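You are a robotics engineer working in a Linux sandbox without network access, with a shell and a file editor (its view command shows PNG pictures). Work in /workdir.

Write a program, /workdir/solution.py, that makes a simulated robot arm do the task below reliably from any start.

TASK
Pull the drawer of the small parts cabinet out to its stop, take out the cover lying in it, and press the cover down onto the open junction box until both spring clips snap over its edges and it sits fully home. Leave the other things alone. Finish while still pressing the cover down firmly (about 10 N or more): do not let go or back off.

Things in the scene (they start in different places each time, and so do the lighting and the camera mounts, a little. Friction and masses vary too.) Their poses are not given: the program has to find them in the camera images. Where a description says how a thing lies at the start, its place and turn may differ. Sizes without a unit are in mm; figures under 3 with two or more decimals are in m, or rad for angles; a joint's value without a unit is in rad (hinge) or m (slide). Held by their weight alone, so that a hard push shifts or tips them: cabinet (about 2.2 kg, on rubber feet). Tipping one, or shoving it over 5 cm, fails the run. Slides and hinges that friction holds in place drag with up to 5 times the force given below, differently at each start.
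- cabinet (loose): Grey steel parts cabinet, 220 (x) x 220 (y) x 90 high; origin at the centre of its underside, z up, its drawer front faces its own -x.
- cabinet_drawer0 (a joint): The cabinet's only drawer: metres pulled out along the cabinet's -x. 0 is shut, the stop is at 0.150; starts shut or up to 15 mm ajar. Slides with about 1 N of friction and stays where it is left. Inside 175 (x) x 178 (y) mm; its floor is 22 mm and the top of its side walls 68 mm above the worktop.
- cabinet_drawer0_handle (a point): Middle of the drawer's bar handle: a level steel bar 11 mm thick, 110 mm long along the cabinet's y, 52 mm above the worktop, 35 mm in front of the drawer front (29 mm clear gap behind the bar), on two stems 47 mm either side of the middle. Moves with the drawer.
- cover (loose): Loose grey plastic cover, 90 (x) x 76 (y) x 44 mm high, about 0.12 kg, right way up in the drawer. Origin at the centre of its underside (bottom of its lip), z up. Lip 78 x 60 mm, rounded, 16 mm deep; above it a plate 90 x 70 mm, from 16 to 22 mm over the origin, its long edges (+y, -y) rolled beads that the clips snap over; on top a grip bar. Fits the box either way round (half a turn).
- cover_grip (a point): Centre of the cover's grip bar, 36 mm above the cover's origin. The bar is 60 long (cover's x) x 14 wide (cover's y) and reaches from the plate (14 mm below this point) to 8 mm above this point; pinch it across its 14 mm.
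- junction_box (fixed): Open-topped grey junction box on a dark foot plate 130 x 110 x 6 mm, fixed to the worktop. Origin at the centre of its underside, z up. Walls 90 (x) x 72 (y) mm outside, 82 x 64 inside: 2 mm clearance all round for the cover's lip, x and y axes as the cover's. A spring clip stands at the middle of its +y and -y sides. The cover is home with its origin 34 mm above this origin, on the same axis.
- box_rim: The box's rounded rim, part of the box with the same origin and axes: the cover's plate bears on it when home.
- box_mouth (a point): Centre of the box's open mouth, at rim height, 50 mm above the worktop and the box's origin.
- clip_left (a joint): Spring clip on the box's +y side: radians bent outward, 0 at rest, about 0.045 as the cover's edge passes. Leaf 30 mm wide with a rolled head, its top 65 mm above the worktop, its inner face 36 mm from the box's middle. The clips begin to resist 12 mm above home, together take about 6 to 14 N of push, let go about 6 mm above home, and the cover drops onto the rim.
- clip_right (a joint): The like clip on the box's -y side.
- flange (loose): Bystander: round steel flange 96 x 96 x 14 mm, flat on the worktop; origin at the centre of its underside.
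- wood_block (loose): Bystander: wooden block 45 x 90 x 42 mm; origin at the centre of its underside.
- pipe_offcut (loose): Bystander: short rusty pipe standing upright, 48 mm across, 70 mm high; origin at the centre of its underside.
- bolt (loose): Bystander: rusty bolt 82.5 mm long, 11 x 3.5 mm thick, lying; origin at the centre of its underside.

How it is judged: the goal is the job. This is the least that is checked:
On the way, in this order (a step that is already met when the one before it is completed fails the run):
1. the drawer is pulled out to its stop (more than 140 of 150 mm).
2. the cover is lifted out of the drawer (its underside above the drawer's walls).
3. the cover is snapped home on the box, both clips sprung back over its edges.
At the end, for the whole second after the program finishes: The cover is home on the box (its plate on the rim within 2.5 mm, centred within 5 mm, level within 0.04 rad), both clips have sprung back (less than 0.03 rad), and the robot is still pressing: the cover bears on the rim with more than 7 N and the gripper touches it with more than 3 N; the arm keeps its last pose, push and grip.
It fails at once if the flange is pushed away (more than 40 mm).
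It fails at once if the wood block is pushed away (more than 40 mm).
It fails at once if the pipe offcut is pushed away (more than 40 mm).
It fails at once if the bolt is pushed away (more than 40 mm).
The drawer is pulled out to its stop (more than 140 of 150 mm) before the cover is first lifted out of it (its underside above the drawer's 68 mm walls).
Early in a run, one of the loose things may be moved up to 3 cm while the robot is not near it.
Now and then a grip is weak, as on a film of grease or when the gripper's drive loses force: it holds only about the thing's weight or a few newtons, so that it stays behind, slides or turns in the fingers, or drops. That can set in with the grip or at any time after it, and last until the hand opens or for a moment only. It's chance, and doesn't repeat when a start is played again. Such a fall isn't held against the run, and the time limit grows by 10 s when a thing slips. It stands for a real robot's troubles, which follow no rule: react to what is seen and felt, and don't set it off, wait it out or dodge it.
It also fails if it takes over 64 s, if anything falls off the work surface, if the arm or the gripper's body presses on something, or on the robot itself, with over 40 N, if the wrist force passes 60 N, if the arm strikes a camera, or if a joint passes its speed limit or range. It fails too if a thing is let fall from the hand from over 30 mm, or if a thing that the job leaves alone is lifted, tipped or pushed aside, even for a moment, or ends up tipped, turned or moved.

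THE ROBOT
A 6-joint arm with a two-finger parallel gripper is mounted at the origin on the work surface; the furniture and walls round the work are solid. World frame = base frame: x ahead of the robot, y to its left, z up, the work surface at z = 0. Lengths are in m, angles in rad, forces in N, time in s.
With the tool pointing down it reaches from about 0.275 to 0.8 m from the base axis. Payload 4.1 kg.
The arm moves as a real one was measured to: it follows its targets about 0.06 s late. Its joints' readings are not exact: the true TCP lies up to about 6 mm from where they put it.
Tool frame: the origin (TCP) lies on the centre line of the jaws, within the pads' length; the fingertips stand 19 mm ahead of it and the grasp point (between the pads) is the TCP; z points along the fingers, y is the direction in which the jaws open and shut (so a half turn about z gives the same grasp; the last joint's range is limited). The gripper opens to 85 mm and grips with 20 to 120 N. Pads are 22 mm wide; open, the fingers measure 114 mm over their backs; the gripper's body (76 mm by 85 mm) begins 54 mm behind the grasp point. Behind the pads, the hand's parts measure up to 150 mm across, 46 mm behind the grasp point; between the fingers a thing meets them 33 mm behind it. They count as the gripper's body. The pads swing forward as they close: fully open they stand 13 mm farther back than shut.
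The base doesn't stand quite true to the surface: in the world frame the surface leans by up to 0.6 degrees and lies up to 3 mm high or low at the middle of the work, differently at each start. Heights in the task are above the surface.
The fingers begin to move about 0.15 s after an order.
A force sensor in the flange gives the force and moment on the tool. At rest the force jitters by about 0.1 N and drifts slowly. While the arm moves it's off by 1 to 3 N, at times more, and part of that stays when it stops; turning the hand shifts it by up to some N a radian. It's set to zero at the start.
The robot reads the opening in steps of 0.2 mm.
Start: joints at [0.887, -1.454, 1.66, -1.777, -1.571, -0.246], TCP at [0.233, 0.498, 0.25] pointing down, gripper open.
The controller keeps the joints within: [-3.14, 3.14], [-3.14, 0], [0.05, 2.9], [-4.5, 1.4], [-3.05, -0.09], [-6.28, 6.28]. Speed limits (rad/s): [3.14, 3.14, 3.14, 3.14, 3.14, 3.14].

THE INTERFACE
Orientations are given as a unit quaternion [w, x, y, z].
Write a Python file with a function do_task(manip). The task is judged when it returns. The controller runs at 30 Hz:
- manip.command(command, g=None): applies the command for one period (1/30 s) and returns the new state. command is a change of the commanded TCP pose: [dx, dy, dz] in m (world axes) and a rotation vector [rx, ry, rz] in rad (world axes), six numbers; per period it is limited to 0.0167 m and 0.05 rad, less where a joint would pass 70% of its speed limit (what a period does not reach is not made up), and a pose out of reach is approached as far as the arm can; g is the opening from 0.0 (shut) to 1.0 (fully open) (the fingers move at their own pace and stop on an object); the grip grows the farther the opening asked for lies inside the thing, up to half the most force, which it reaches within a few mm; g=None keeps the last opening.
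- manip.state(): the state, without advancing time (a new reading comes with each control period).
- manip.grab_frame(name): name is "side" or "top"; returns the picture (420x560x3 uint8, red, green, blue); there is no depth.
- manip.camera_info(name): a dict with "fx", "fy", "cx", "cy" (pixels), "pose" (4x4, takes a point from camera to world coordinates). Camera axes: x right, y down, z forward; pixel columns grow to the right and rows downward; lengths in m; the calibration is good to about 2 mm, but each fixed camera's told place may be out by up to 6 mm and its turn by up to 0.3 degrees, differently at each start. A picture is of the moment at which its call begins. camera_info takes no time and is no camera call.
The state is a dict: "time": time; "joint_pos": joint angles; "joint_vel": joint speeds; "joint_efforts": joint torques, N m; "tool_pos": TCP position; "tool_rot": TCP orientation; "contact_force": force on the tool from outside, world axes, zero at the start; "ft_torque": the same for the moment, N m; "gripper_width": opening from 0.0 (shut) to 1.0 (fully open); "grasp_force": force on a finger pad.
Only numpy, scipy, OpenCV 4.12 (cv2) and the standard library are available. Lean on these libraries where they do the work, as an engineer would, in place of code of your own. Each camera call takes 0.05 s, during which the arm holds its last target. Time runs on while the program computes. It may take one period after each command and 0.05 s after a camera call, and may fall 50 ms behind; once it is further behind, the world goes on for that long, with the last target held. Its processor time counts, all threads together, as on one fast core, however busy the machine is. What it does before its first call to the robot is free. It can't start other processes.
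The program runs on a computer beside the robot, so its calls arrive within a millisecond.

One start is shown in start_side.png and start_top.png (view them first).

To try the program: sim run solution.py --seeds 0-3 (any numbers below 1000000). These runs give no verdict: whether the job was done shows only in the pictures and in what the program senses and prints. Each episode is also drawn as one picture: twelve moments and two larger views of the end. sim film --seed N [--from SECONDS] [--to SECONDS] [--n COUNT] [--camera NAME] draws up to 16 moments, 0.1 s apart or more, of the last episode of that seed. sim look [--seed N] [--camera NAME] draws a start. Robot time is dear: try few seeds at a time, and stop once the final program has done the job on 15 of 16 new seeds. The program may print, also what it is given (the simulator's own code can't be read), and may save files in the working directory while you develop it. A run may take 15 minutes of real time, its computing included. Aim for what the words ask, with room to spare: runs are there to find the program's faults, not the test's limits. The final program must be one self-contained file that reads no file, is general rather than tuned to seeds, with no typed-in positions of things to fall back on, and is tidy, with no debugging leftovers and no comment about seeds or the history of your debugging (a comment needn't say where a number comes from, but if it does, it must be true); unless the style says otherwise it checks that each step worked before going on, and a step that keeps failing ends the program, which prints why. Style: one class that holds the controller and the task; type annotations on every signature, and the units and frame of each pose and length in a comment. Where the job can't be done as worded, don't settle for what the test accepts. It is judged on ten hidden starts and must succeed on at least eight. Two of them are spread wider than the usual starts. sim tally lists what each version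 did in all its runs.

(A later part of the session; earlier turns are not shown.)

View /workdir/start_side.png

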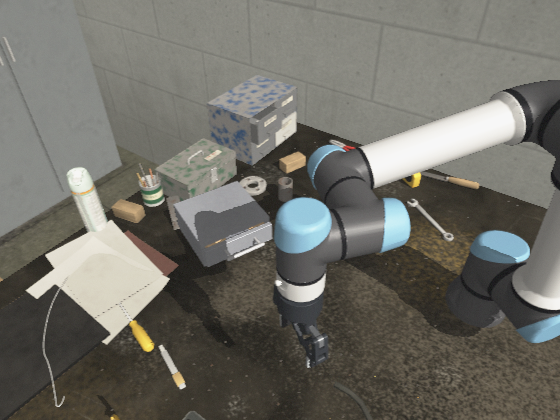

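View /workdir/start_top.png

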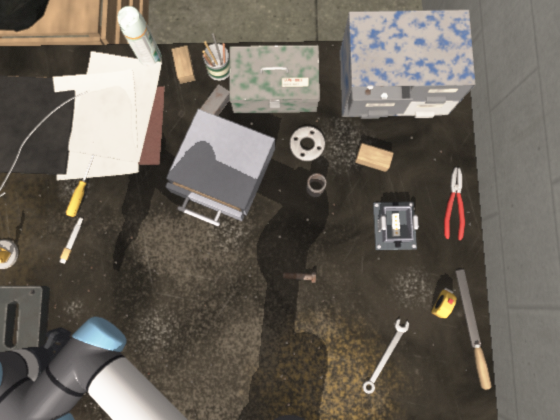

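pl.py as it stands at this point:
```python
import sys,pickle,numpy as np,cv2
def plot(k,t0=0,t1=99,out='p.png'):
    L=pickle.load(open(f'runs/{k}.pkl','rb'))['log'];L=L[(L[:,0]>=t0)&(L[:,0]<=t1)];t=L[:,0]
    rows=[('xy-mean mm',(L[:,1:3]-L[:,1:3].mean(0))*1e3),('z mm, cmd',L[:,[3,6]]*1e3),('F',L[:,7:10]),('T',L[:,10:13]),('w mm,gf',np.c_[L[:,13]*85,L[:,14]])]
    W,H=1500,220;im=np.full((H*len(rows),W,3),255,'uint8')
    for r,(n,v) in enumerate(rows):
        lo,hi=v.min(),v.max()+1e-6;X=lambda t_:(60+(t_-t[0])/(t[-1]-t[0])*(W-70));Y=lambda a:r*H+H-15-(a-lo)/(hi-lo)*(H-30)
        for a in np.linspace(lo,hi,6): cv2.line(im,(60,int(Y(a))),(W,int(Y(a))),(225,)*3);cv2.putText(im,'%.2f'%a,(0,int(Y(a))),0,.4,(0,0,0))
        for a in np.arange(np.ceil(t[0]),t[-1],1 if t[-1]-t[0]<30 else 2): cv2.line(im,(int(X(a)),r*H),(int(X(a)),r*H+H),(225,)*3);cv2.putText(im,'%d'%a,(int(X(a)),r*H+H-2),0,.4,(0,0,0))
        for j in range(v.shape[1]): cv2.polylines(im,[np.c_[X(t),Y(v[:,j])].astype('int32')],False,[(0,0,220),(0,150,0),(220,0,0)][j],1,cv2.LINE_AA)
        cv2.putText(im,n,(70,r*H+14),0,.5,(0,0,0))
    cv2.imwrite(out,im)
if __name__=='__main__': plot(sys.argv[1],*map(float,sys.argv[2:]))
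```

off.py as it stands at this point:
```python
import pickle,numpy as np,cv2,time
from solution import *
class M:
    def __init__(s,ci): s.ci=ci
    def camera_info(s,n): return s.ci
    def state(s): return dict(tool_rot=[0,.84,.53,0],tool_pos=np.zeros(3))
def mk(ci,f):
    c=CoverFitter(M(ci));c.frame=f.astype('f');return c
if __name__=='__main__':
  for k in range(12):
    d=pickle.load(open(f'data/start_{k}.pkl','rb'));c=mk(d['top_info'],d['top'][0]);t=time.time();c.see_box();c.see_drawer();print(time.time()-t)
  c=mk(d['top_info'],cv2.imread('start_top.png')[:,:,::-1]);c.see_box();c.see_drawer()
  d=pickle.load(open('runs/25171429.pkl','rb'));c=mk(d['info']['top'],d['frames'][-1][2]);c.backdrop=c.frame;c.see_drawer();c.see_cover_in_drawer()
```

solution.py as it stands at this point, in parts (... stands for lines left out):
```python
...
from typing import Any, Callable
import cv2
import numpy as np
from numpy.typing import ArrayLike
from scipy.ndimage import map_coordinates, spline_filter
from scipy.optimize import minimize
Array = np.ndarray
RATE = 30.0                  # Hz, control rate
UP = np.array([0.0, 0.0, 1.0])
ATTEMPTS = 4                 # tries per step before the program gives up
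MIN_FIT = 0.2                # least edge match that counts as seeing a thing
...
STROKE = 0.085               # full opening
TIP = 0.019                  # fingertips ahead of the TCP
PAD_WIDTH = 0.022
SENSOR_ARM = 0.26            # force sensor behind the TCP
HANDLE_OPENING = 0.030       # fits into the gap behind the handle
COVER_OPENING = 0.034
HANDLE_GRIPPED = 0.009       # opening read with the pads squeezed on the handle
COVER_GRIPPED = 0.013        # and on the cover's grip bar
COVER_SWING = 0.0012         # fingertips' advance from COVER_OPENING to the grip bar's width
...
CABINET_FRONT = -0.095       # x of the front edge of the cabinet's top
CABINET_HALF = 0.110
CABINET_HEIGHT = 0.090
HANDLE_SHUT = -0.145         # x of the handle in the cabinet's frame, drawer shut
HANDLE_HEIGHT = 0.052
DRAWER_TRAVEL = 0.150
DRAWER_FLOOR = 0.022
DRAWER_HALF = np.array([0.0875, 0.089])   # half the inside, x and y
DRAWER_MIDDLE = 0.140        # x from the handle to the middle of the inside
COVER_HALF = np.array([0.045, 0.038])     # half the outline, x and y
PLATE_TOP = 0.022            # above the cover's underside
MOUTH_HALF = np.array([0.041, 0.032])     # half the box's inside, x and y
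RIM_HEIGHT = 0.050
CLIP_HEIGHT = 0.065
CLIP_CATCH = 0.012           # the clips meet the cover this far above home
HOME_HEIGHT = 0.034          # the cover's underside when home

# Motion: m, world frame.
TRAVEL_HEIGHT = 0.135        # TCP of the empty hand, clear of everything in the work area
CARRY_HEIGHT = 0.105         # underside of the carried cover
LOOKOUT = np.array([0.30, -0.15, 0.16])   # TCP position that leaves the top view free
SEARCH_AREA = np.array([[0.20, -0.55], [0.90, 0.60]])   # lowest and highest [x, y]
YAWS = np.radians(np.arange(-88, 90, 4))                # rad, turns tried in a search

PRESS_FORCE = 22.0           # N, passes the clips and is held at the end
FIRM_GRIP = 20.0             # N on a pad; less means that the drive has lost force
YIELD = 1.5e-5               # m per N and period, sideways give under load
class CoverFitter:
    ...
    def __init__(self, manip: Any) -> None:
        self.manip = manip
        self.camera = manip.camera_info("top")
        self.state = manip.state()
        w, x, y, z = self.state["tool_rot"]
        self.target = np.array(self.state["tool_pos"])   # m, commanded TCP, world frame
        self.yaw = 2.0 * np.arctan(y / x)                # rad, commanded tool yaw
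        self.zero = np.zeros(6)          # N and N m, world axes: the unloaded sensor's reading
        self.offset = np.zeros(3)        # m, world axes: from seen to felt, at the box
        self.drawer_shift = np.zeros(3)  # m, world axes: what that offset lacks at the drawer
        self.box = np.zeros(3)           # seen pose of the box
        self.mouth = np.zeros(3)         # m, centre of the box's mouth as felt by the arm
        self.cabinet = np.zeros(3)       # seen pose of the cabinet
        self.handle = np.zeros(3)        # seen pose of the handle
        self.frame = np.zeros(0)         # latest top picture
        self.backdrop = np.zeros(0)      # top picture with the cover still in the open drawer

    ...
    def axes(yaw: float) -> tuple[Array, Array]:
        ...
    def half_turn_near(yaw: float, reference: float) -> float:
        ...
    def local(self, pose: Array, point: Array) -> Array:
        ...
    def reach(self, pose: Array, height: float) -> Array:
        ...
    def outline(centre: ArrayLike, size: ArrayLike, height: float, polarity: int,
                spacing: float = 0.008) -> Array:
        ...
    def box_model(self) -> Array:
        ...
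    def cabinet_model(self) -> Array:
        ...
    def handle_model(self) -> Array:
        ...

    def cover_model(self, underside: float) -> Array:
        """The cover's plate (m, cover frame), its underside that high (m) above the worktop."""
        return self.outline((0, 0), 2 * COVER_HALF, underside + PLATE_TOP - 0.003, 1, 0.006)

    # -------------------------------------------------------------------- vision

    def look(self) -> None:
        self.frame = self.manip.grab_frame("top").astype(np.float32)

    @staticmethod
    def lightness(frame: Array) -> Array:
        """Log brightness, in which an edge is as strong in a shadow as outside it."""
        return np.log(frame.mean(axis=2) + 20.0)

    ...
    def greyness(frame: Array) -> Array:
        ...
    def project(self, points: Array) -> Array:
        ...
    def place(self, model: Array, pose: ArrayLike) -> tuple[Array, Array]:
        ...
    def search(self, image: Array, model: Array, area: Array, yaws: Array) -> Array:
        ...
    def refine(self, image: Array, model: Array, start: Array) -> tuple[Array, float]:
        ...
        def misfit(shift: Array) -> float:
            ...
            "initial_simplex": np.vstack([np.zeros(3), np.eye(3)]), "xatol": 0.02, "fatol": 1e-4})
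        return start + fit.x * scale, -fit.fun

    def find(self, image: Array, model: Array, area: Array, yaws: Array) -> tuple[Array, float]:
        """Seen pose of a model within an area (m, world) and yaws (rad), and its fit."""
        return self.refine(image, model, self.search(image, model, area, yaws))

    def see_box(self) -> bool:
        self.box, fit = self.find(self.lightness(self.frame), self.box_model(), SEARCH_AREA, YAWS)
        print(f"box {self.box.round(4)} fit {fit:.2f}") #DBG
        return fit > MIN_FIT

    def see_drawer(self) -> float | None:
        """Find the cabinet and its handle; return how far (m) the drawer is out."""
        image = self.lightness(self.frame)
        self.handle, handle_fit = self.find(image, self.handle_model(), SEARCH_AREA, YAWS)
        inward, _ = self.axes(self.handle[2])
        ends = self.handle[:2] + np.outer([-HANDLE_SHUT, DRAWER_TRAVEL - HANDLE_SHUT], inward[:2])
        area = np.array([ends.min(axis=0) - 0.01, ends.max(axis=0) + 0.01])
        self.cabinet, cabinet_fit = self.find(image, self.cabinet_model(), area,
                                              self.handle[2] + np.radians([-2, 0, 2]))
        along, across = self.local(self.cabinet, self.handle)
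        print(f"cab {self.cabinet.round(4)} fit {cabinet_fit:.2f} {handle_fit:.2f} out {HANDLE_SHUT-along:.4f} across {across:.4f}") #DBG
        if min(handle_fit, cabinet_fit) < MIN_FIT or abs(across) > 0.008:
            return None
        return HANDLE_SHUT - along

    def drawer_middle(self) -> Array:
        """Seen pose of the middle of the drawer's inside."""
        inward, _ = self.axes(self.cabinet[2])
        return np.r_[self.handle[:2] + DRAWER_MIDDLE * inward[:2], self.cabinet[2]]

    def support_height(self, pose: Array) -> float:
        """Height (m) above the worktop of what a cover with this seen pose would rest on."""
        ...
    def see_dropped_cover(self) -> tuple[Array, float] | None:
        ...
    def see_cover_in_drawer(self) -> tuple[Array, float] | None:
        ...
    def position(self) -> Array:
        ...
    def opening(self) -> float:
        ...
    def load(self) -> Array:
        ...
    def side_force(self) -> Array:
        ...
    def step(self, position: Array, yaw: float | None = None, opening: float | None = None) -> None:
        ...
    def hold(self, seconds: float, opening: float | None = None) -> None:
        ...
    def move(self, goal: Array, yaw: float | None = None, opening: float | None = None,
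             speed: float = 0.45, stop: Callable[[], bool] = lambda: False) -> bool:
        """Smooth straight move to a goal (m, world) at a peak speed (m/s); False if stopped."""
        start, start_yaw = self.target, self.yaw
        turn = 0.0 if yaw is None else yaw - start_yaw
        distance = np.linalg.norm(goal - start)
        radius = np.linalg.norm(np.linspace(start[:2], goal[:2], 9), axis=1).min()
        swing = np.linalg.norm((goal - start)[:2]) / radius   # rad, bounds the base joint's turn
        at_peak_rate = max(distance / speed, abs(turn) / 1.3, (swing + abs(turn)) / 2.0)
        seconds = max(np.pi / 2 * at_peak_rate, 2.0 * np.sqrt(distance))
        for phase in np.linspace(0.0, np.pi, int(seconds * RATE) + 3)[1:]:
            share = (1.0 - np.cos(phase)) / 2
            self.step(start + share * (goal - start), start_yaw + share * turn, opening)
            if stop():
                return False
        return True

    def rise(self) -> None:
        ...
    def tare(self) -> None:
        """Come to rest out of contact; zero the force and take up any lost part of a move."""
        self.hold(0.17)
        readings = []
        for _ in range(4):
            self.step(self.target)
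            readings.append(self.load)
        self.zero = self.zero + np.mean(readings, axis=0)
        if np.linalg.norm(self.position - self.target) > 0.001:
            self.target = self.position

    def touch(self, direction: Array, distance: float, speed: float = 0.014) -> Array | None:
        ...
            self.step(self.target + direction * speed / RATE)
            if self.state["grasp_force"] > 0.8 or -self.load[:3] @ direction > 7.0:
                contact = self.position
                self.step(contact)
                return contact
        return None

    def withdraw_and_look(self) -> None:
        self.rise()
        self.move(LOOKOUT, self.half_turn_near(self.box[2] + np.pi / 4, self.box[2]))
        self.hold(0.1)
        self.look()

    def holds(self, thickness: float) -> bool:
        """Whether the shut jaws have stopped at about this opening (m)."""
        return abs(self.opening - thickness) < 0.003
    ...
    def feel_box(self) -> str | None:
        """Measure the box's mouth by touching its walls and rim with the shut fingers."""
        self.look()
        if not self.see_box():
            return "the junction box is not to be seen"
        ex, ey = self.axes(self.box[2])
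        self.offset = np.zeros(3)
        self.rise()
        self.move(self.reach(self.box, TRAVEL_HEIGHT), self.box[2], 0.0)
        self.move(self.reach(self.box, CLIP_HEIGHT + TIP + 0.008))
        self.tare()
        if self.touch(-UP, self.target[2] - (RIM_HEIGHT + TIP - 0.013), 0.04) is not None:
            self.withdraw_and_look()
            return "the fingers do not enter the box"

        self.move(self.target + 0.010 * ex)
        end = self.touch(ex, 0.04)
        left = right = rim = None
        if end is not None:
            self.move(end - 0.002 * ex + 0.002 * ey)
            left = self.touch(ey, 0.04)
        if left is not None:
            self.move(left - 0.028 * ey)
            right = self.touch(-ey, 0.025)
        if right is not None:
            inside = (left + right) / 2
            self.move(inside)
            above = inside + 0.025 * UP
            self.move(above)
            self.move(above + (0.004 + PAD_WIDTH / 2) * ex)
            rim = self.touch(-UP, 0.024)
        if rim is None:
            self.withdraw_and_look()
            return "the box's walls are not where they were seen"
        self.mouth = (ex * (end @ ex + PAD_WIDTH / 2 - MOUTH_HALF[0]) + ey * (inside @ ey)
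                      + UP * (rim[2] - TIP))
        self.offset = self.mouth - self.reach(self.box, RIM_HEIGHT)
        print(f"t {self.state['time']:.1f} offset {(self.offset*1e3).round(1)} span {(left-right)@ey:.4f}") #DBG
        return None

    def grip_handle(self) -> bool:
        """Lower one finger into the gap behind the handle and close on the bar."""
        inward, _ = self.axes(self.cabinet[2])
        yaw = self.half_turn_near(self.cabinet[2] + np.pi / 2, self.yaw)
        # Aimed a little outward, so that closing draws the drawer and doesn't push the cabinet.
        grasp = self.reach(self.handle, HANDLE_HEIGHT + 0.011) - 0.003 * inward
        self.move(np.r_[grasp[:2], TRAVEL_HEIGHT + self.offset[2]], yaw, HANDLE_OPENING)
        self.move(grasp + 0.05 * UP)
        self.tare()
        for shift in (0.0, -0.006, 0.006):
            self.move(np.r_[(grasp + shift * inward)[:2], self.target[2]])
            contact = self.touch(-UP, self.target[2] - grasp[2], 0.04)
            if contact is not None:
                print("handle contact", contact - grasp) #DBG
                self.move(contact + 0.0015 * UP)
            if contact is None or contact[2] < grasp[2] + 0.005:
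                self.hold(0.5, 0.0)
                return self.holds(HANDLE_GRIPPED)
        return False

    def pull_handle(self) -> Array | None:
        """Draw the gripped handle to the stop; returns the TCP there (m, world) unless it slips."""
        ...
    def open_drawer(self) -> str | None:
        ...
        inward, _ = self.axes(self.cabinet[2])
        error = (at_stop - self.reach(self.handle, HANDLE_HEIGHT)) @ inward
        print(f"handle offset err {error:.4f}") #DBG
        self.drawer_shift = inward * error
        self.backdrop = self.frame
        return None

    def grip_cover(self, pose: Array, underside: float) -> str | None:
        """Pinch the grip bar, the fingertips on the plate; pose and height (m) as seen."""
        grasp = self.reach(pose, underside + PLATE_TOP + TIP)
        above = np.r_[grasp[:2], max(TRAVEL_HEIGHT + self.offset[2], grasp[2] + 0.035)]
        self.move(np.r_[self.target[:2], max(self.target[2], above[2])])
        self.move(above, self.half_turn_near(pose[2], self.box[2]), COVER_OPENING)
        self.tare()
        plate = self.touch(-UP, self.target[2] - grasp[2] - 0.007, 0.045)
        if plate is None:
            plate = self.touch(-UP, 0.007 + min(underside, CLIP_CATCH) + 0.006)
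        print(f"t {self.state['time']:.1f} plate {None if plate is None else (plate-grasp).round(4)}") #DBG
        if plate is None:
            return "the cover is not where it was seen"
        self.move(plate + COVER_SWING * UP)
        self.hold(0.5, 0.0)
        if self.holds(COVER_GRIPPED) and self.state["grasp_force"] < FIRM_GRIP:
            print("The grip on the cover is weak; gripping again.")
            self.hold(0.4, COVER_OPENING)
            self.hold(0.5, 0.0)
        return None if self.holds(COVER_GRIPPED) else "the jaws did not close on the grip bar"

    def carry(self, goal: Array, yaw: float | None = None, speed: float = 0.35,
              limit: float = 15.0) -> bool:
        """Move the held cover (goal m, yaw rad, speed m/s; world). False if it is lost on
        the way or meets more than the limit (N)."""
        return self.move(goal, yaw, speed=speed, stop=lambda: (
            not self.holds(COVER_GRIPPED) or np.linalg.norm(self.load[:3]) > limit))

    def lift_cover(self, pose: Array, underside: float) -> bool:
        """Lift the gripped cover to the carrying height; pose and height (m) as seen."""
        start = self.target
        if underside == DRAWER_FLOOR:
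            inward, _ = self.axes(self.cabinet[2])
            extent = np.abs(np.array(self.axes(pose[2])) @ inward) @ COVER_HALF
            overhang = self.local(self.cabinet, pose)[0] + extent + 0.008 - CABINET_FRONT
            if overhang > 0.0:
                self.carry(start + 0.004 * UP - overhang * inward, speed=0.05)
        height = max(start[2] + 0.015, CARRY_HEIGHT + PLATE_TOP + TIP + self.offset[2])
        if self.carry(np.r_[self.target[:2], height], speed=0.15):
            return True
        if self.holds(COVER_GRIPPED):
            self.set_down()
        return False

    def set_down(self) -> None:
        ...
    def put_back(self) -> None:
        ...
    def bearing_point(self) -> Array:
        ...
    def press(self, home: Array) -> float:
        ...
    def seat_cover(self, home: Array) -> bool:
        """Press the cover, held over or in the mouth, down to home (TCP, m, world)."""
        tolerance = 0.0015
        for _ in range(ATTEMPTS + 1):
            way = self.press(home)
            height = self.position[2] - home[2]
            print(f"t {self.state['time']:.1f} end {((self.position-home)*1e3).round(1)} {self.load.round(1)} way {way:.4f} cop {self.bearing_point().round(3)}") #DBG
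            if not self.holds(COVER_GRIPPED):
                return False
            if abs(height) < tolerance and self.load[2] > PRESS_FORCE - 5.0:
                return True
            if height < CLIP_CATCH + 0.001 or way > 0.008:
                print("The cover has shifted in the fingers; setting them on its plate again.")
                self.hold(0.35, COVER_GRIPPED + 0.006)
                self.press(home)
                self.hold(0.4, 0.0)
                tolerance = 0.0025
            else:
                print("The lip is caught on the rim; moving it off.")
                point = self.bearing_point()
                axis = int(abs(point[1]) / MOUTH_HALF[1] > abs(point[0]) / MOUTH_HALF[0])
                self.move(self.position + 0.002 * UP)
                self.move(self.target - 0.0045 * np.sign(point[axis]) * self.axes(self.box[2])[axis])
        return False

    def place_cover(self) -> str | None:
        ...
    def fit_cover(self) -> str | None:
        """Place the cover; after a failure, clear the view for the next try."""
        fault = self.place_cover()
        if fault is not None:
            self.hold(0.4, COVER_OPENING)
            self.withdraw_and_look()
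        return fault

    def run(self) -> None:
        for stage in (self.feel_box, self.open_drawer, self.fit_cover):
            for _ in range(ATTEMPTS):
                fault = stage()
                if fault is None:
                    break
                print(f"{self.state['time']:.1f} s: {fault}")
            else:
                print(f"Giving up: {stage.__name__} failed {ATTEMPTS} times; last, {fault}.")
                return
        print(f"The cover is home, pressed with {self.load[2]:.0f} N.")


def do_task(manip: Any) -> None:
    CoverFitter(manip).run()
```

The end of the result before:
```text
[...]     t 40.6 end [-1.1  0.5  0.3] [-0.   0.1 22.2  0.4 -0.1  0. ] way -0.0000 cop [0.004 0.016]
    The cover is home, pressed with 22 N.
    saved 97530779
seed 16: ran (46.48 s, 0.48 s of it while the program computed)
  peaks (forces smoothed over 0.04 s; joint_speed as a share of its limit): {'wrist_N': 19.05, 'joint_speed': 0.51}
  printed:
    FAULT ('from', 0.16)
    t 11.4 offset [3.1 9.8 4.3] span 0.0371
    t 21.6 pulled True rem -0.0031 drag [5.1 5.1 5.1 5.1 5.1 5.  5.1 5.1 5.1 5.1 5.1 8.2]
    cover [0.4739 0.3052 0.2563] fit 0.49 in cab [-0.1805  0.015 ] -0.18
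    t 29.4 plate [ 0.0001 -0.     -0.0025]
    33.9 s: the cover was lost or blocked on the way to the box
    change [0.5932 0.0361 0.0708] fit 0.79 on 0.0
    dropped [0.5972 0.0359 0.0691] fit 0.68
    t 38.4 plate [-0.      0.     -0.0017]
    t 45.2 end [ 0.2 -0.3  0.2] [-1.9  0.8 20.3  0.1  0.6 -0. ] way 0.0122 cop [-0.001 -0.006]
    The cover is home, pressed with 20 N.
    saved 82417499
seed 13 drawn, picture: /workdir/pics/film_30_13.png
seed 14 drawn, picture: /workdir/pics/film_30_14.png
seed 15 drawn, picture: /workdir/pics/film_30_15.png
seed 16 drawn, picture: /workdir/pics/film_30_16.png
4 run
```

```bash
cd /workdir; cat > t4.py <<'E'
import pickle,cv2,numpy as np,sys
d=pickle.load(open(f'runs/{sys.argv[1]}.pkl','rb'));x,y=int(sys.argv[2]),int(sys.argv[3])
cv2.imwrite('m.png',np.hstack([cv2.resize(f[2][y-50:y+50,x-50:x+50,::-1],None,fx=4,fy=4,interpolation=cv2.INTER_CUBIC) for f in d['frames'][3:7]]))
E
python3 t4.py 21687532 235 225; python3 pl.py 97530779 30 41; sim film --seed 14 --from 29.3 --to 30.8 --n 12 --camera side
```

View /workdir/m.png

View /workdir/pics/film_30_14.png

View /workdir/p.png

```text
picture: /workdir/pics/part_0_14.png
```

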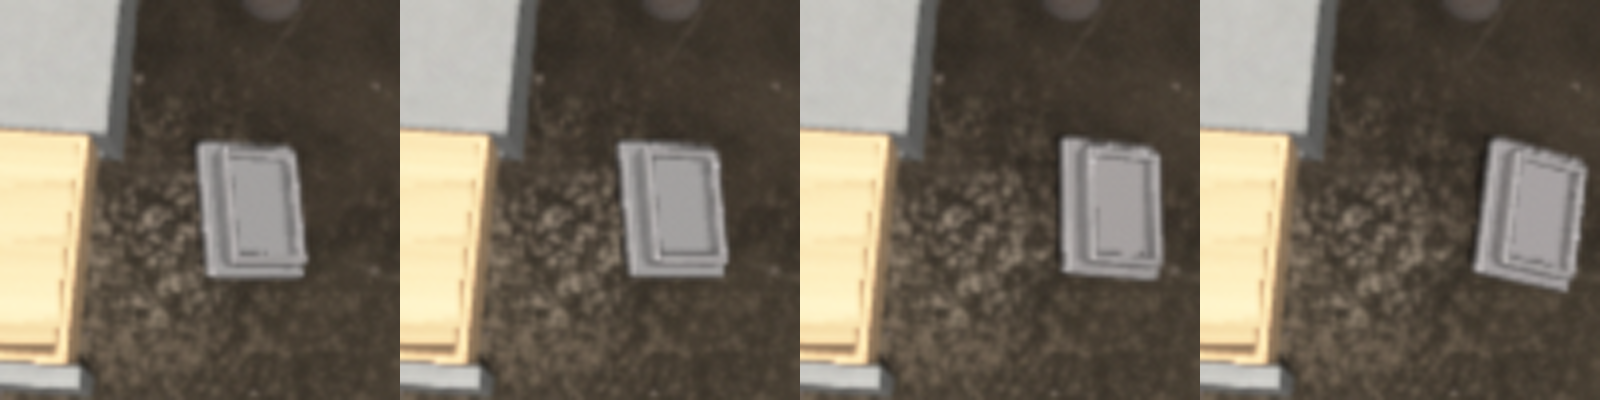

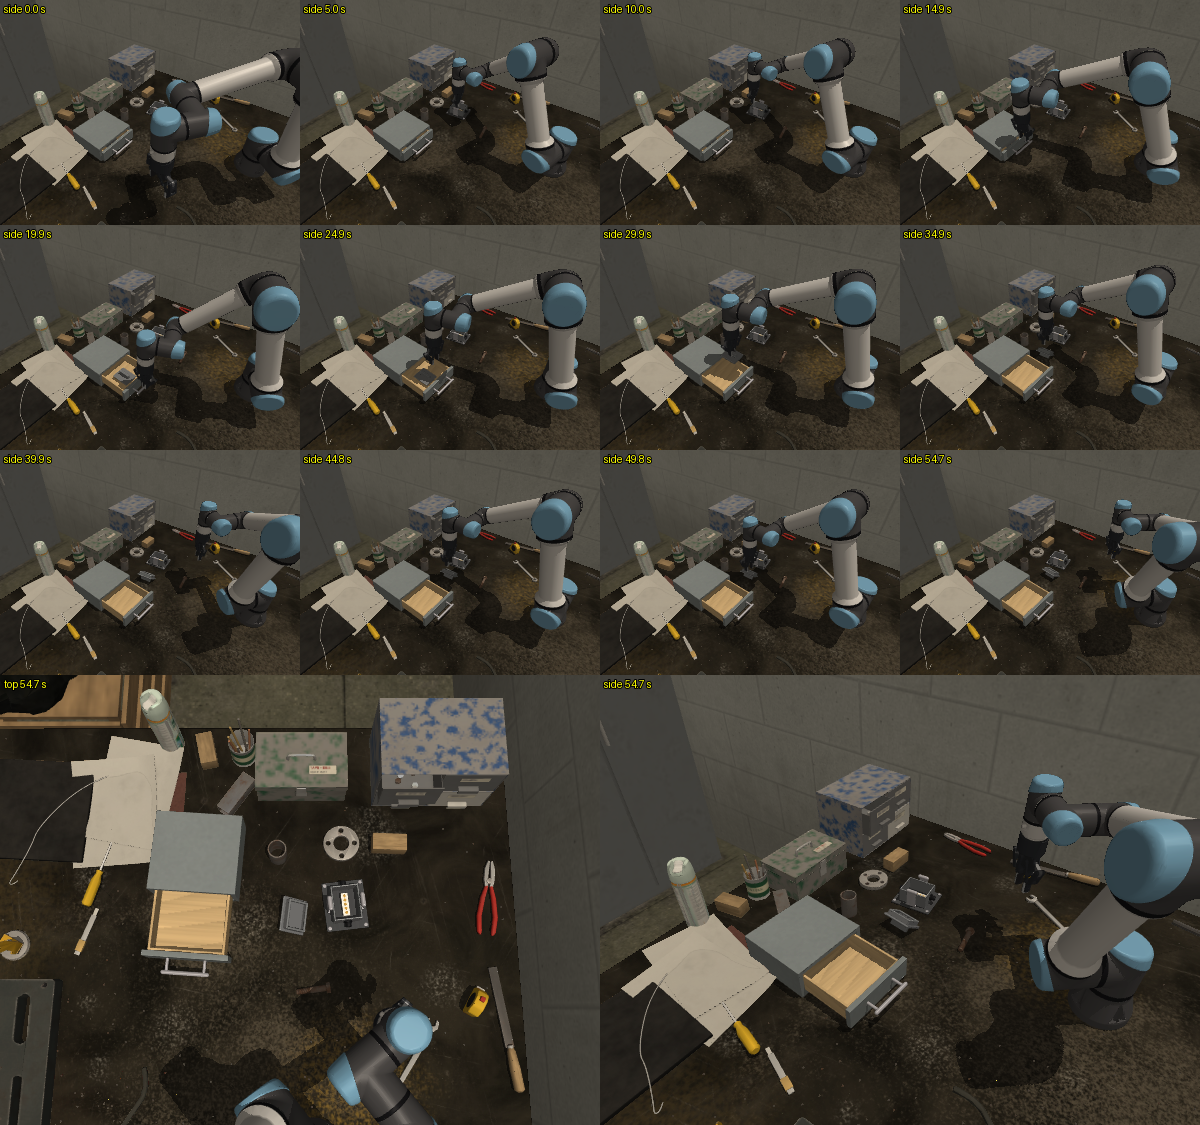

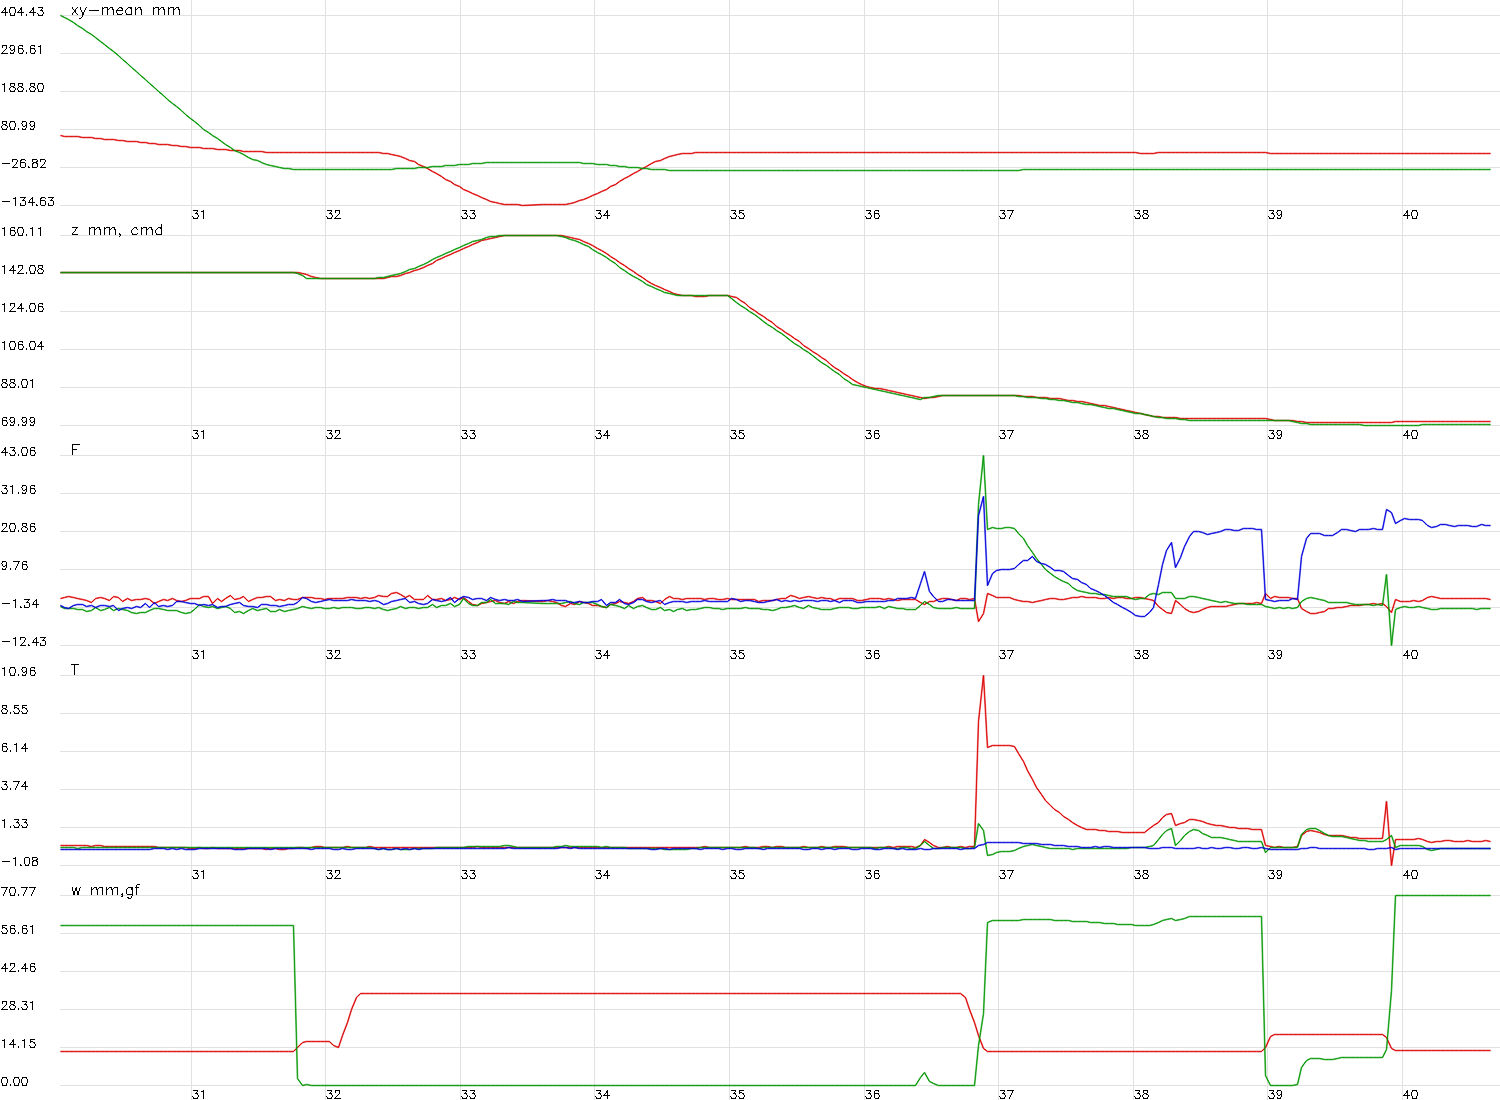

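```bash
cd /workdir; cat > t5.py <<'E'
from off import *
for k in ('21687532','97530779','82417499'):
    d=pickle.load(open(f'runs/{k}.pkl','rb'));F=d['frames'];c=mk(d['info']['top'],F[0][2]);c.see_box();c.frame=F[2][2].astype('f');c.see_drawer();c.backdrop=c.frame
    print('same frame');c.frame=c.frame+np.random.randn(420,560,3).astype('f').clip(-3,3);c.see_dropped_cover()
    c.frame=F[3][2].astype('f');print('empty');c.see_cover_in_drawer()
    print('moved drawer');c.frame=F[1][2].astype('f');c.see_dropped_cover()
d=pickle.load(open('data/start_4.pkl','rb'));f=cv2.imread('start_top.png');c=mk(d['top_info'],f[:,:,::-1]);c.see_drawer()
im=cv2.resize(f,None,fx=7,fy=7,interpolation=cv2.INTER_CUBIC)
for M,p in((c.cabinet_model(),c.cabinet),(c.handle_model(),c.handle)):
    for u in c.project(c.place(M,p)[0]): cv2.circle(im,tuple(((u+.5)*7).astype(int)),2,(0,0,255),-1)
cv2.imwrite('m.png',im[700:1650,1100:2000])
E
python3 t5.py
```

View /workdir/m.png

```text
box [ 0.5972 -0.0784  0.1179] fit 0.49
cab [ 0.7099  0.3045 -0.0646] fit 0.38 0.70 out 0.1510 across -0.0002
same frame
change [ 0.8149  0.1341 -0.546 ] fit 0.03 on 0.0
empty
cover [0.5355 0.3524 1.4972] fit 0.15 in cab [-0.1771  0.0365] 1.56
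moved drawer
change [0.4589 0.3222 1.4926] fit 0.39 on 0.0
dropped [0.46   0.3057 1.4217] fit 0.06
box [ 0.4465 -0.1691  0.0432] fit 0.46
cab [ 0.6617  0.2292 -0.4117] fit 0.53 0.65 out 0.1508 across 0.0002
same frame
change [ 0.7301  0.0561 -1.5449] fit 0.02 on 0.0
empty
cover [0.4655 0.2746 1.1479] fit 0.17 in cab [-0.198  -0.0369] 1.56
moved drawer
change [0.51   0.3497 1.1402] fit 0.28 on 0.022
box [ 0.6367 -0.1247 -0.2742] fit 0.48
cab [0.6437 0.3679 0.4369] fit 0.53 0.69 out 0.1497 across 0.0002
same frame
change [ 0.7959 -0.3683  1.5396] fit 0.03 on 0.0
empty
cover [0.5123 0.2578 0.425 ] fit 0.20 in cab [-0.1657 -0.0441] -0.01
moved drawer
change [ 0.5107  0.3601 -1.0853] fit 0.34 on 0.022
cab [ 0.7447  0.1612 -0.4178] fit 0.45 0.60 out 0.0091 across 0.0001
```

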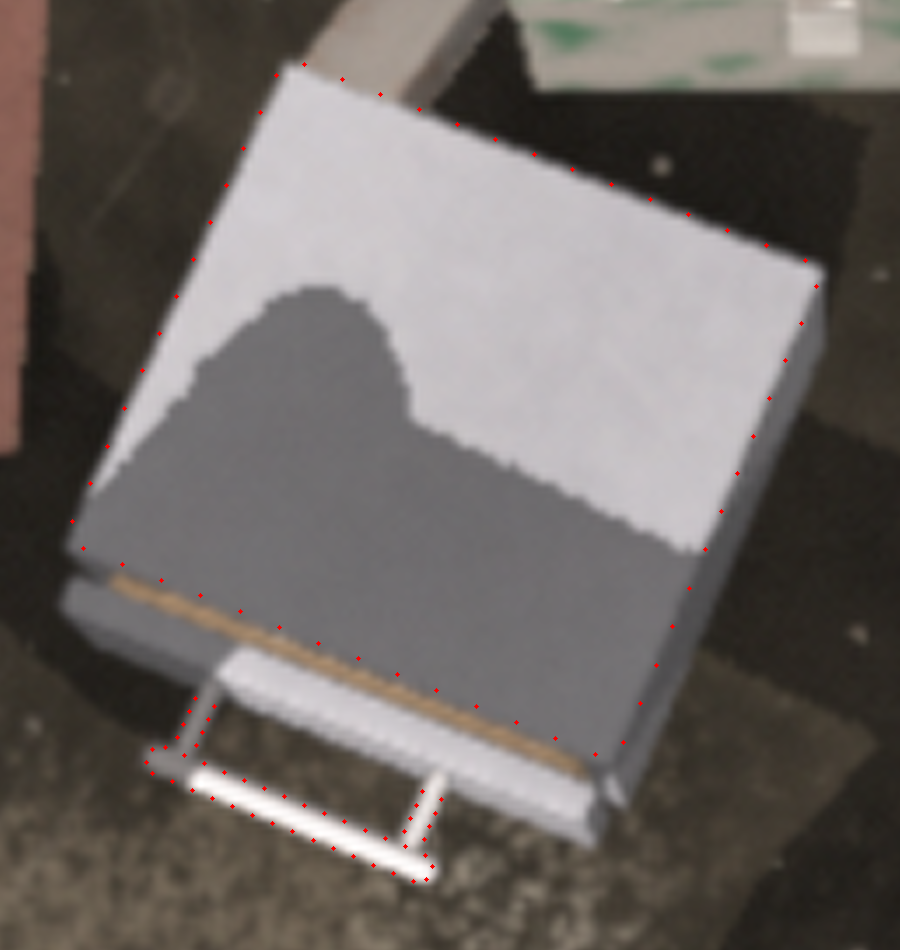

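```bash
cd /workdir; python3 - <<'E'
s=open('solution.py').read()
def rep(a,b):
    global s
    assert s.count(a)==1,a
    s=s.replace(a,b)
def between(a,b,new):
    global s
    i=s.index(a);j=s.index(b,i);s=s[:i]+new+s[j:]
between('    def see_drawer','    def drawer_middle','''    def see_drawer(self) -> float | None:
        """Find the cabinet and its handle; return how far (m) the drawer is out."""
        image = self.lightness(self.frame)
        handle, handle_fit = self.find(image, self.handle_model(), SEARCH_AREA, YAWS)
        inward, _ = self.axes(handle[2])
        ends = handle[:2] + np.outer([-HANDLE_SHUT, DRAWER_TRAVEL - HANDLE_SHUT], inward[:2])
        area = np.array([ends.min(axis=0) - 0.01, ends.max(axis=0) + 0.01])
        cabinet, cabinet_fit = self.find(image, self.cabinet_model(), area,
                                         handle[2] + np.radians([-2, 0, 2]))
        along, across = self.local(cabinet, handle)
        print(f"cab {cabinet.round(4)} fit {cabinet_fit:.2f} {handle_fit:.2f} out {HANDLE_SHUT-along:.4f} across {across:.4f}") #DBG
        if min(handle_fit, cabinet_fit) < MIN_FIT or abs(across) > 0.015:
            return None
        self.cabinet, self.handle = cabinet, handle
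        return HANDLE_SHUT - along

''')
rep('''        w, x, y, z = self.state["tool_rot"]
        self.target = np.array(self.state["tool_pos"])   # m, commanded TCP, world frame
        self.yaw = 2.0 * np.arctan(y / x)                # rad, commanded tool yaw
''','''        _, qx, qy, _ = self.state["tool_rot"]
        self.target = self.position      # m, commanded TCP, world frame
        self.yaw = 2.0 * np.arctan(qy / qx)   # rad, commanded tool yaw
''')
rep('''        self.hold(0.17)
        readings = []''','''        self.hold(0.17)
        if np.linalg.norm(self.position - self.target) > 0.0015:
            goal, self.target = self.target, self.position
            self.move(goal)
            self.hold(0.17)
        readings = []''')
rep('''        if np.linalg.norm(self.position - self.target) > 0.001:
            self.target = self.position
''','')
rep('"""Come to rest out of contact; zero the force and take up any lost part of a move."""','"""Come to rest out of contact, make up any lost part of a move and zero the force."""')
rep('''    def withdraw_and_look(self) -> None:
        self.rise()
        self.move(LOOKOUT, self.half_turn_near(self.box[2] + np.pi / 4, self.box[2]))''','''    def withdraw_and_look(self) -> None:
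        """Take a picture with the arm out of the way, always in the same posture."""
        self.rise()
        self.move(LOOKOUT, self.box[2] + np.pi / 4)''')
rep('''    def look(self) -> None:
''','''    def look(self) -> None:
        """Take a top picture."""
''')
rep('''    def see_box(self) -> bool:
''','''    def see_box(self) -> bool:
        """Find the junction box."""
''')
rep('''        self.hold(0.5, 0.0)
        if self.holds(COVER_GRIPPED) and self.state["grasp_force"] < FIRM_GRIP:
            print("The grip on the cover is weak; gripping again.")
            self.hold(0.4, COVER_OPENING)
            self.hold(0.5, 0.0)
''','''        self.close_on_cover()
        if self.holds(COVER_GRIPPED) and self.state["grasp_force"] < FIRM_GRIP:
            print("The grip on the cover is weak; gripping again.")
            self.hold(0.4, COVER_GRIPPED + 0.008)
            self.close_on_cover()
''')
rep('''    def grip_cover(self''','''    def close_on_cover(self) -> None:
        """Shut the jaws slowly, giving way sideways in case the cover cannot slide."""
        for opening in [*np.arange(self.opening, COVER_GRIPPED - 0.003, -0.001), *np.zeros(10)]:
            self.step(self.target + YIELD * self.side_force, opening=opening)

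    def grip_cover(self''')
rep('''                self.hold(0.4, 0.0)
                tolerance''','''                self.close_on_cover()
                tolerance''')
rep('''            self.withdraw_and_look()
        return fault

    def run''','''            self.withdraw_and_look()
            self.see_drawer()
        return fault

    def run''')
rep('''                return True
            if height <''','''                print(f"The cover is home, {height * 1000:+.1f} mm from the expected height, "
                      f"and pressed with {self.load[2]:.0f} N.")
                return True
            if height <''')
rep('''        print(f"The cover is home, pressed with {self.load[2]:.0f} N.")
''','')
rep('''    def run(self) -> None:
''','''    def run(self) -> None:
        """Do the steps in order, retrying each; the arm is left pressing on the cover."""
''')
rep('''def do_task(manip: Any) -> None:
''','''def do_task(manip: Any) -> None:
    """Entry point."""
''')
rep('CARRY_HEIGHT = 0.105','CARRY_HEIGHT = 0.100')
rep('speed: float = 0.35,','speed: float = 0.4,')
open('src.py','w').write(s)
E
cat >> x2.py <<'E'
_pull=CoverFitter.pull_handle
def pull_handle(self):
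    if FAULT[0]=='handle' and not hasattr(self,'_h'):
        self._h=1; p0=self.position; st=self.step
        self.step=lambda p,yaw=None,opening=None: st(p,yaw,.02 if np.linalg.norm(self.position-p0)>FAULT[1] else opening)
        r=_pull(self); del self.step; return r
    return _pull(self)
CoverFitter.pull_handle=pull_handle
_gh=CoverFitter.grip_handle
def grip_handle(self):
    if FAULT[0]=='cab' and not hasattr(self,'_c'):
        self._c=1; self.handle=self.handle+np.r_[FAULT[1]*self.axes(self.cabinet[2])[0][:2],0]
    return _gh(self)
CoverFitter.grip_handle=grip_handle
E
rm -rf ctr; mkdir ctr; (cat src.py; echo "FAULTS=[('up',.01),('from',.012),('to',.055),('handle',.06),('cab',.025),('to',.01)]"; cat x2.py rec.py) > dev.py; sim run dev.py --seeds 17-22 | grep -v -E "^    (cab|box|handle off)"
```

```text
seed 17: ran (43.54 s, 0.54 s of it while the program computed)
  peaks (forces smoothed over 0.04 s; joint_speed as a share of its limit): {'wrist_N': 25.12, 'joint_speed': 0.47}
  printed:
    FAULT ('to', 0.055)
    t 11.8 offset [ 7.7 -0.2 -0.4] span 0.0379
    t 21.5 pulled True rem -0.0047 drag [3.4 3.4 3.5 3.4 3.4 3.5 3.5 3.4 3.4 3.3 3.4 6.7]
    cover [0.5134 0.2485 0.0999] fit 0.64 in cab [-0.1797 -0.0033] 0.10
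    t 28.4 plate [-0.     -0.      0.0034]
    34.0 s: the cover was lost or blocked on the way to the box
    change [ 0.5045 -0.2136 -0.3537] fit 0.22 on 0.046
    dropped [ 0.4989 -0.2109 -0.3243] fit 0.31
    t 37.5 plate [ 0.0001 -0.     -0.0054]
    t 40.1 end [-1.9 -1.6  2.9] [-0.8  1.5 21.4  0.   0.6  0.1] way 0.0026 cop [-0.01  -0.023]
    The cover has shifted in the fingers; setting them on its plate again.
    t 42.2 end [-2.2  0.1  0.3] [-0.1  0.2 22.   0.4 -0.1  0.1] way -0.0000 cop [0.002 0.018]
    The cover is home, +0.3 mm from the expected height, and pressed with 22 N.
    saved 63414109
seed 18: ran (44.65 s, 0.55 s of it while the program computed)
  peaks (forces smoothed over 0.04 s; joint_speed as a share of its limit): {'wrist_N': 20.0, 'joint_speed': 0.57}
  printed:
    FAULT ('up', 0.01)
    t 10.4 offset [-0.6 -3.2  1.4] span 0.0371
    t 19.4 pulled True rem -0.0025 drag [3.2 3.1 3.2 3.2 3.1 3.2 3.2 3.2 3.2 3.2 3.2 5.1]
    cover [0.5221 0.292  0.2046] fit 0.68 in cab [-0.1636  0.0046] -0.01
    t 26.4 plate [ 0.     -0.      0.0006]
    30.9 s: the cover did not come up with the hand
    change [0.52   0.2883 0.191 ] fit 0.34 on 0.022
    cover [0.5202 0.2888 0.1865] fit 0.69 in cab [-0.1661  0.002 ] -0.03
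    t 35.3 plate [ 0.     -0.      0.0006]
    t 43.4 end [ 0.2 -0.2  0.1] [-1.7  1.  21.1  0.4  0.5  0. ] way 0.0121 cop [0.001 0.003]
    The cover is home, +0.1 mm from the expected height, and pressed with 21 N.
    saved 17202485
seed 19: ran (45.68 s, 0.5 s of it while the program computed)
  peaks (forces smoothed over 0.04 s; joint_speed as a share of its limit): {'wrist_N': 19.3, 'joint_speed': 0.57}
  printed:
    FAULT ('handle', 0.06)
    t 10.3 offset [-2.3 -4.2  0.1] span 0.0375
    t 18.1 pulled False rem 0.0608 drag [4.2 4.1 4.1 4.1 4.2 4.2 4.1 4.2 4.1 4.2 4.1 3.7]
    21.2 s: the drawer did not come out to its stop
    t 28.4 pulled True rem -0.0030 drag [3.8 3.9 3.8 3.8 3.8 3.8 3.8 3.8 3.8 3.8 3.9 8.8]
    cover [ 0.4675  0.3986 -0.054 ] fit 0.51 in cab [-0.1708  0.0111] -0.07
    t 36.0 plate [0.     0.0001 0.0012]
    t 44.4 end [ 0.3 -0.1  0.2] [-1.8  0.8 20.9  0.5  0.7  0. ] way 0.0121 cop [-0.007  0.014]
    The cover is home, +0.2 mm from the expected height, and pressed with 21 N.
    saved 58590552
seed 20: ran (58.75 s, 0.93 s of it while the program computed)
  peaks (forces smoothed over 0.04 s; joint_speed as a share of its limit): {'wrist_N': 12.46, 'joint_speed': 0.59}
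  printed:
    FAULT ('from', 0.012)
    t 11.8 offset [ 2.9 11.8  3. ] span 0.0371
    t 21.4 pulled True rem -0.0042 drag [4.9 4.8 4.9 4.9 4.8 4.8 4.9 4.9 4.9 4.8 4.7 8.5]
    cover [0.4534 0.3004 0.0037] fit 0.77 in cab [-0.1823 -0.016 ] 0.07
    t 29.0 plate [ 0.     -0.     -0.0045]
    33.9 s: the cover was lost or blocked on the way to the box
    change [ 0.4596  0.3143 -0.0077] fit 0.33 on 0.022
    cover [ 0.4605  0.317  -0.0209] fit 0.42 in cab [-0.1764  0.0011] 0.05
    t 37.4 plate [-0.     -0.      0.0232]
    41.5 s: the jaws did not close on the grip bar
    change [ 0.4668  0.3347 -1.5907] fit 0.30 on 0.022
    cover [ 0.4619  0.3424 -0.0295] fit 0.40 in cab [-0.1768  0.0266] 0.04
    t 45.1 plate [-0.     -0.      0.0231]
    49.3 s: the jaws did not close on the grip bar
    change [ 0.4667  0.3242 -1.5793] fit 0.29 on 0.022
    cover [ 0.4627  0.3657 -0.0725] fit 0.41 in cab [-0.1777  0.0498] -0.00
    t 53.1 plate [-0.     -0.      0.0216]
    57.3 s: the jaws did not close on the grip bar
    Giving up: fit_cover failed 4 times; last, the jaws did not close on the grip bar.
    saved 05041925
seed 21: ran (45.64 s, 0.53 s of it while the program computed)
  peaks (forces smoothed over 0.04 s; joint_speed as a share of its limit): {'wrist_N': 20.54, 'joint_speed': 0.57}
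  printed:
    FAULT ('cab', 0.025)
    t 10.7 offset [-4.1 -0.2  3.3] span 0.0371
    handle contact [2.21103853e-04 3.03103137e-05 3.09074652e-02]
    handle contact [-0.00557076  0.00143808  0.03091159]
    handle contact [ 0.00606318 -0.00134105  0.03163135]
    20.0 s: the drawer did not come out to its stop
    t 28.0 pulled True rem -0.0044 drag [4.3 4.2 4.2 4.2 4.2 4.2 4.2 4.3 4.2 4.2 4.3 9.1]
    cover [ 0.5161  0.3387 -0.0416] fit 0.34 in cab [-0.1623 -0.0024] 0.18
    t 35.9 plate [ 0.      0.     -0.0021]
    t 44.3 end [ 0.1 -0.   0.8] [-1.8  0.9 20.3  0.5  0.7  0. ] way 0.0121 cop [-0.006  0.014]
    The cover is home, +0.8 mm from the expected height, and pressed with 20 N.
    saved 36352230
seed 22: ran (43.82 s, 0.48 s of it while the program computed)
  peaks (forces smoothed over 0.04 s; joint_speed as a share of its limit): {'wrist_N': 21.71, 'joint_speed': 0.59}
  printed:
    FAULT ('to', 0.01)
    t 12.0 offset [4.5 6.4 0.5] span 0.0371
    t 21.4 pulled True rem -0.0056 drag [3.5 3.5 3.4 3.5 3.5 3.4 3.5 3.4 3.5 3.5 3.5 8.5]
    cover [ 0.4584  0.1549 -0.1667] fit 0.45 in cab [-0.1643  0.0137] -0.18
    t 28.1 plate [ 0.     -0.     -0.0017]
    34.1 s: the cover was lost or blocked on the way to the box
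    change [ 0.5611 -0.2878 -0.0475] fit 0.30 on 0.046
    dropped [ 0.5564 -0.2823 -0.0224] fit 0.37
    t 37.4 plate [-0.     -0.      0.0001]
    t 40.5 end [1.  0.4 2.1] [-1.3  1.1 20.8  1.1  0.4  0.1] way 0.0119 cop [-0.001  0.039]
    The cover has shifted in the fingers; setting them on its plate again.
    t 42.5 end [0.2 0.4 0.1] [-0.1 -0.  21.8  0.1  0.2  0.1] way 0.0000 cop [-0.006  0.005]
    The cover is home, +0.1 mm from the expected height, and pressed with 22 N.
    saved 02733102
seed 17 drawn, picture: /workdir/pics/film_36_17.png
seed 18 drawn, picture: /workdir/pics/film_36_18.png
seed 19 drawn, picture: /workdir/pics/film_36_19.png
seed 20 drawn, picture: /workdir/pics/film_36_20.png
seed 21 drawn, picture: /workdir/pics/film_36_21.png
seed 22 drawn, picture: /workdir/pics/film_36_22.png
6 run
```

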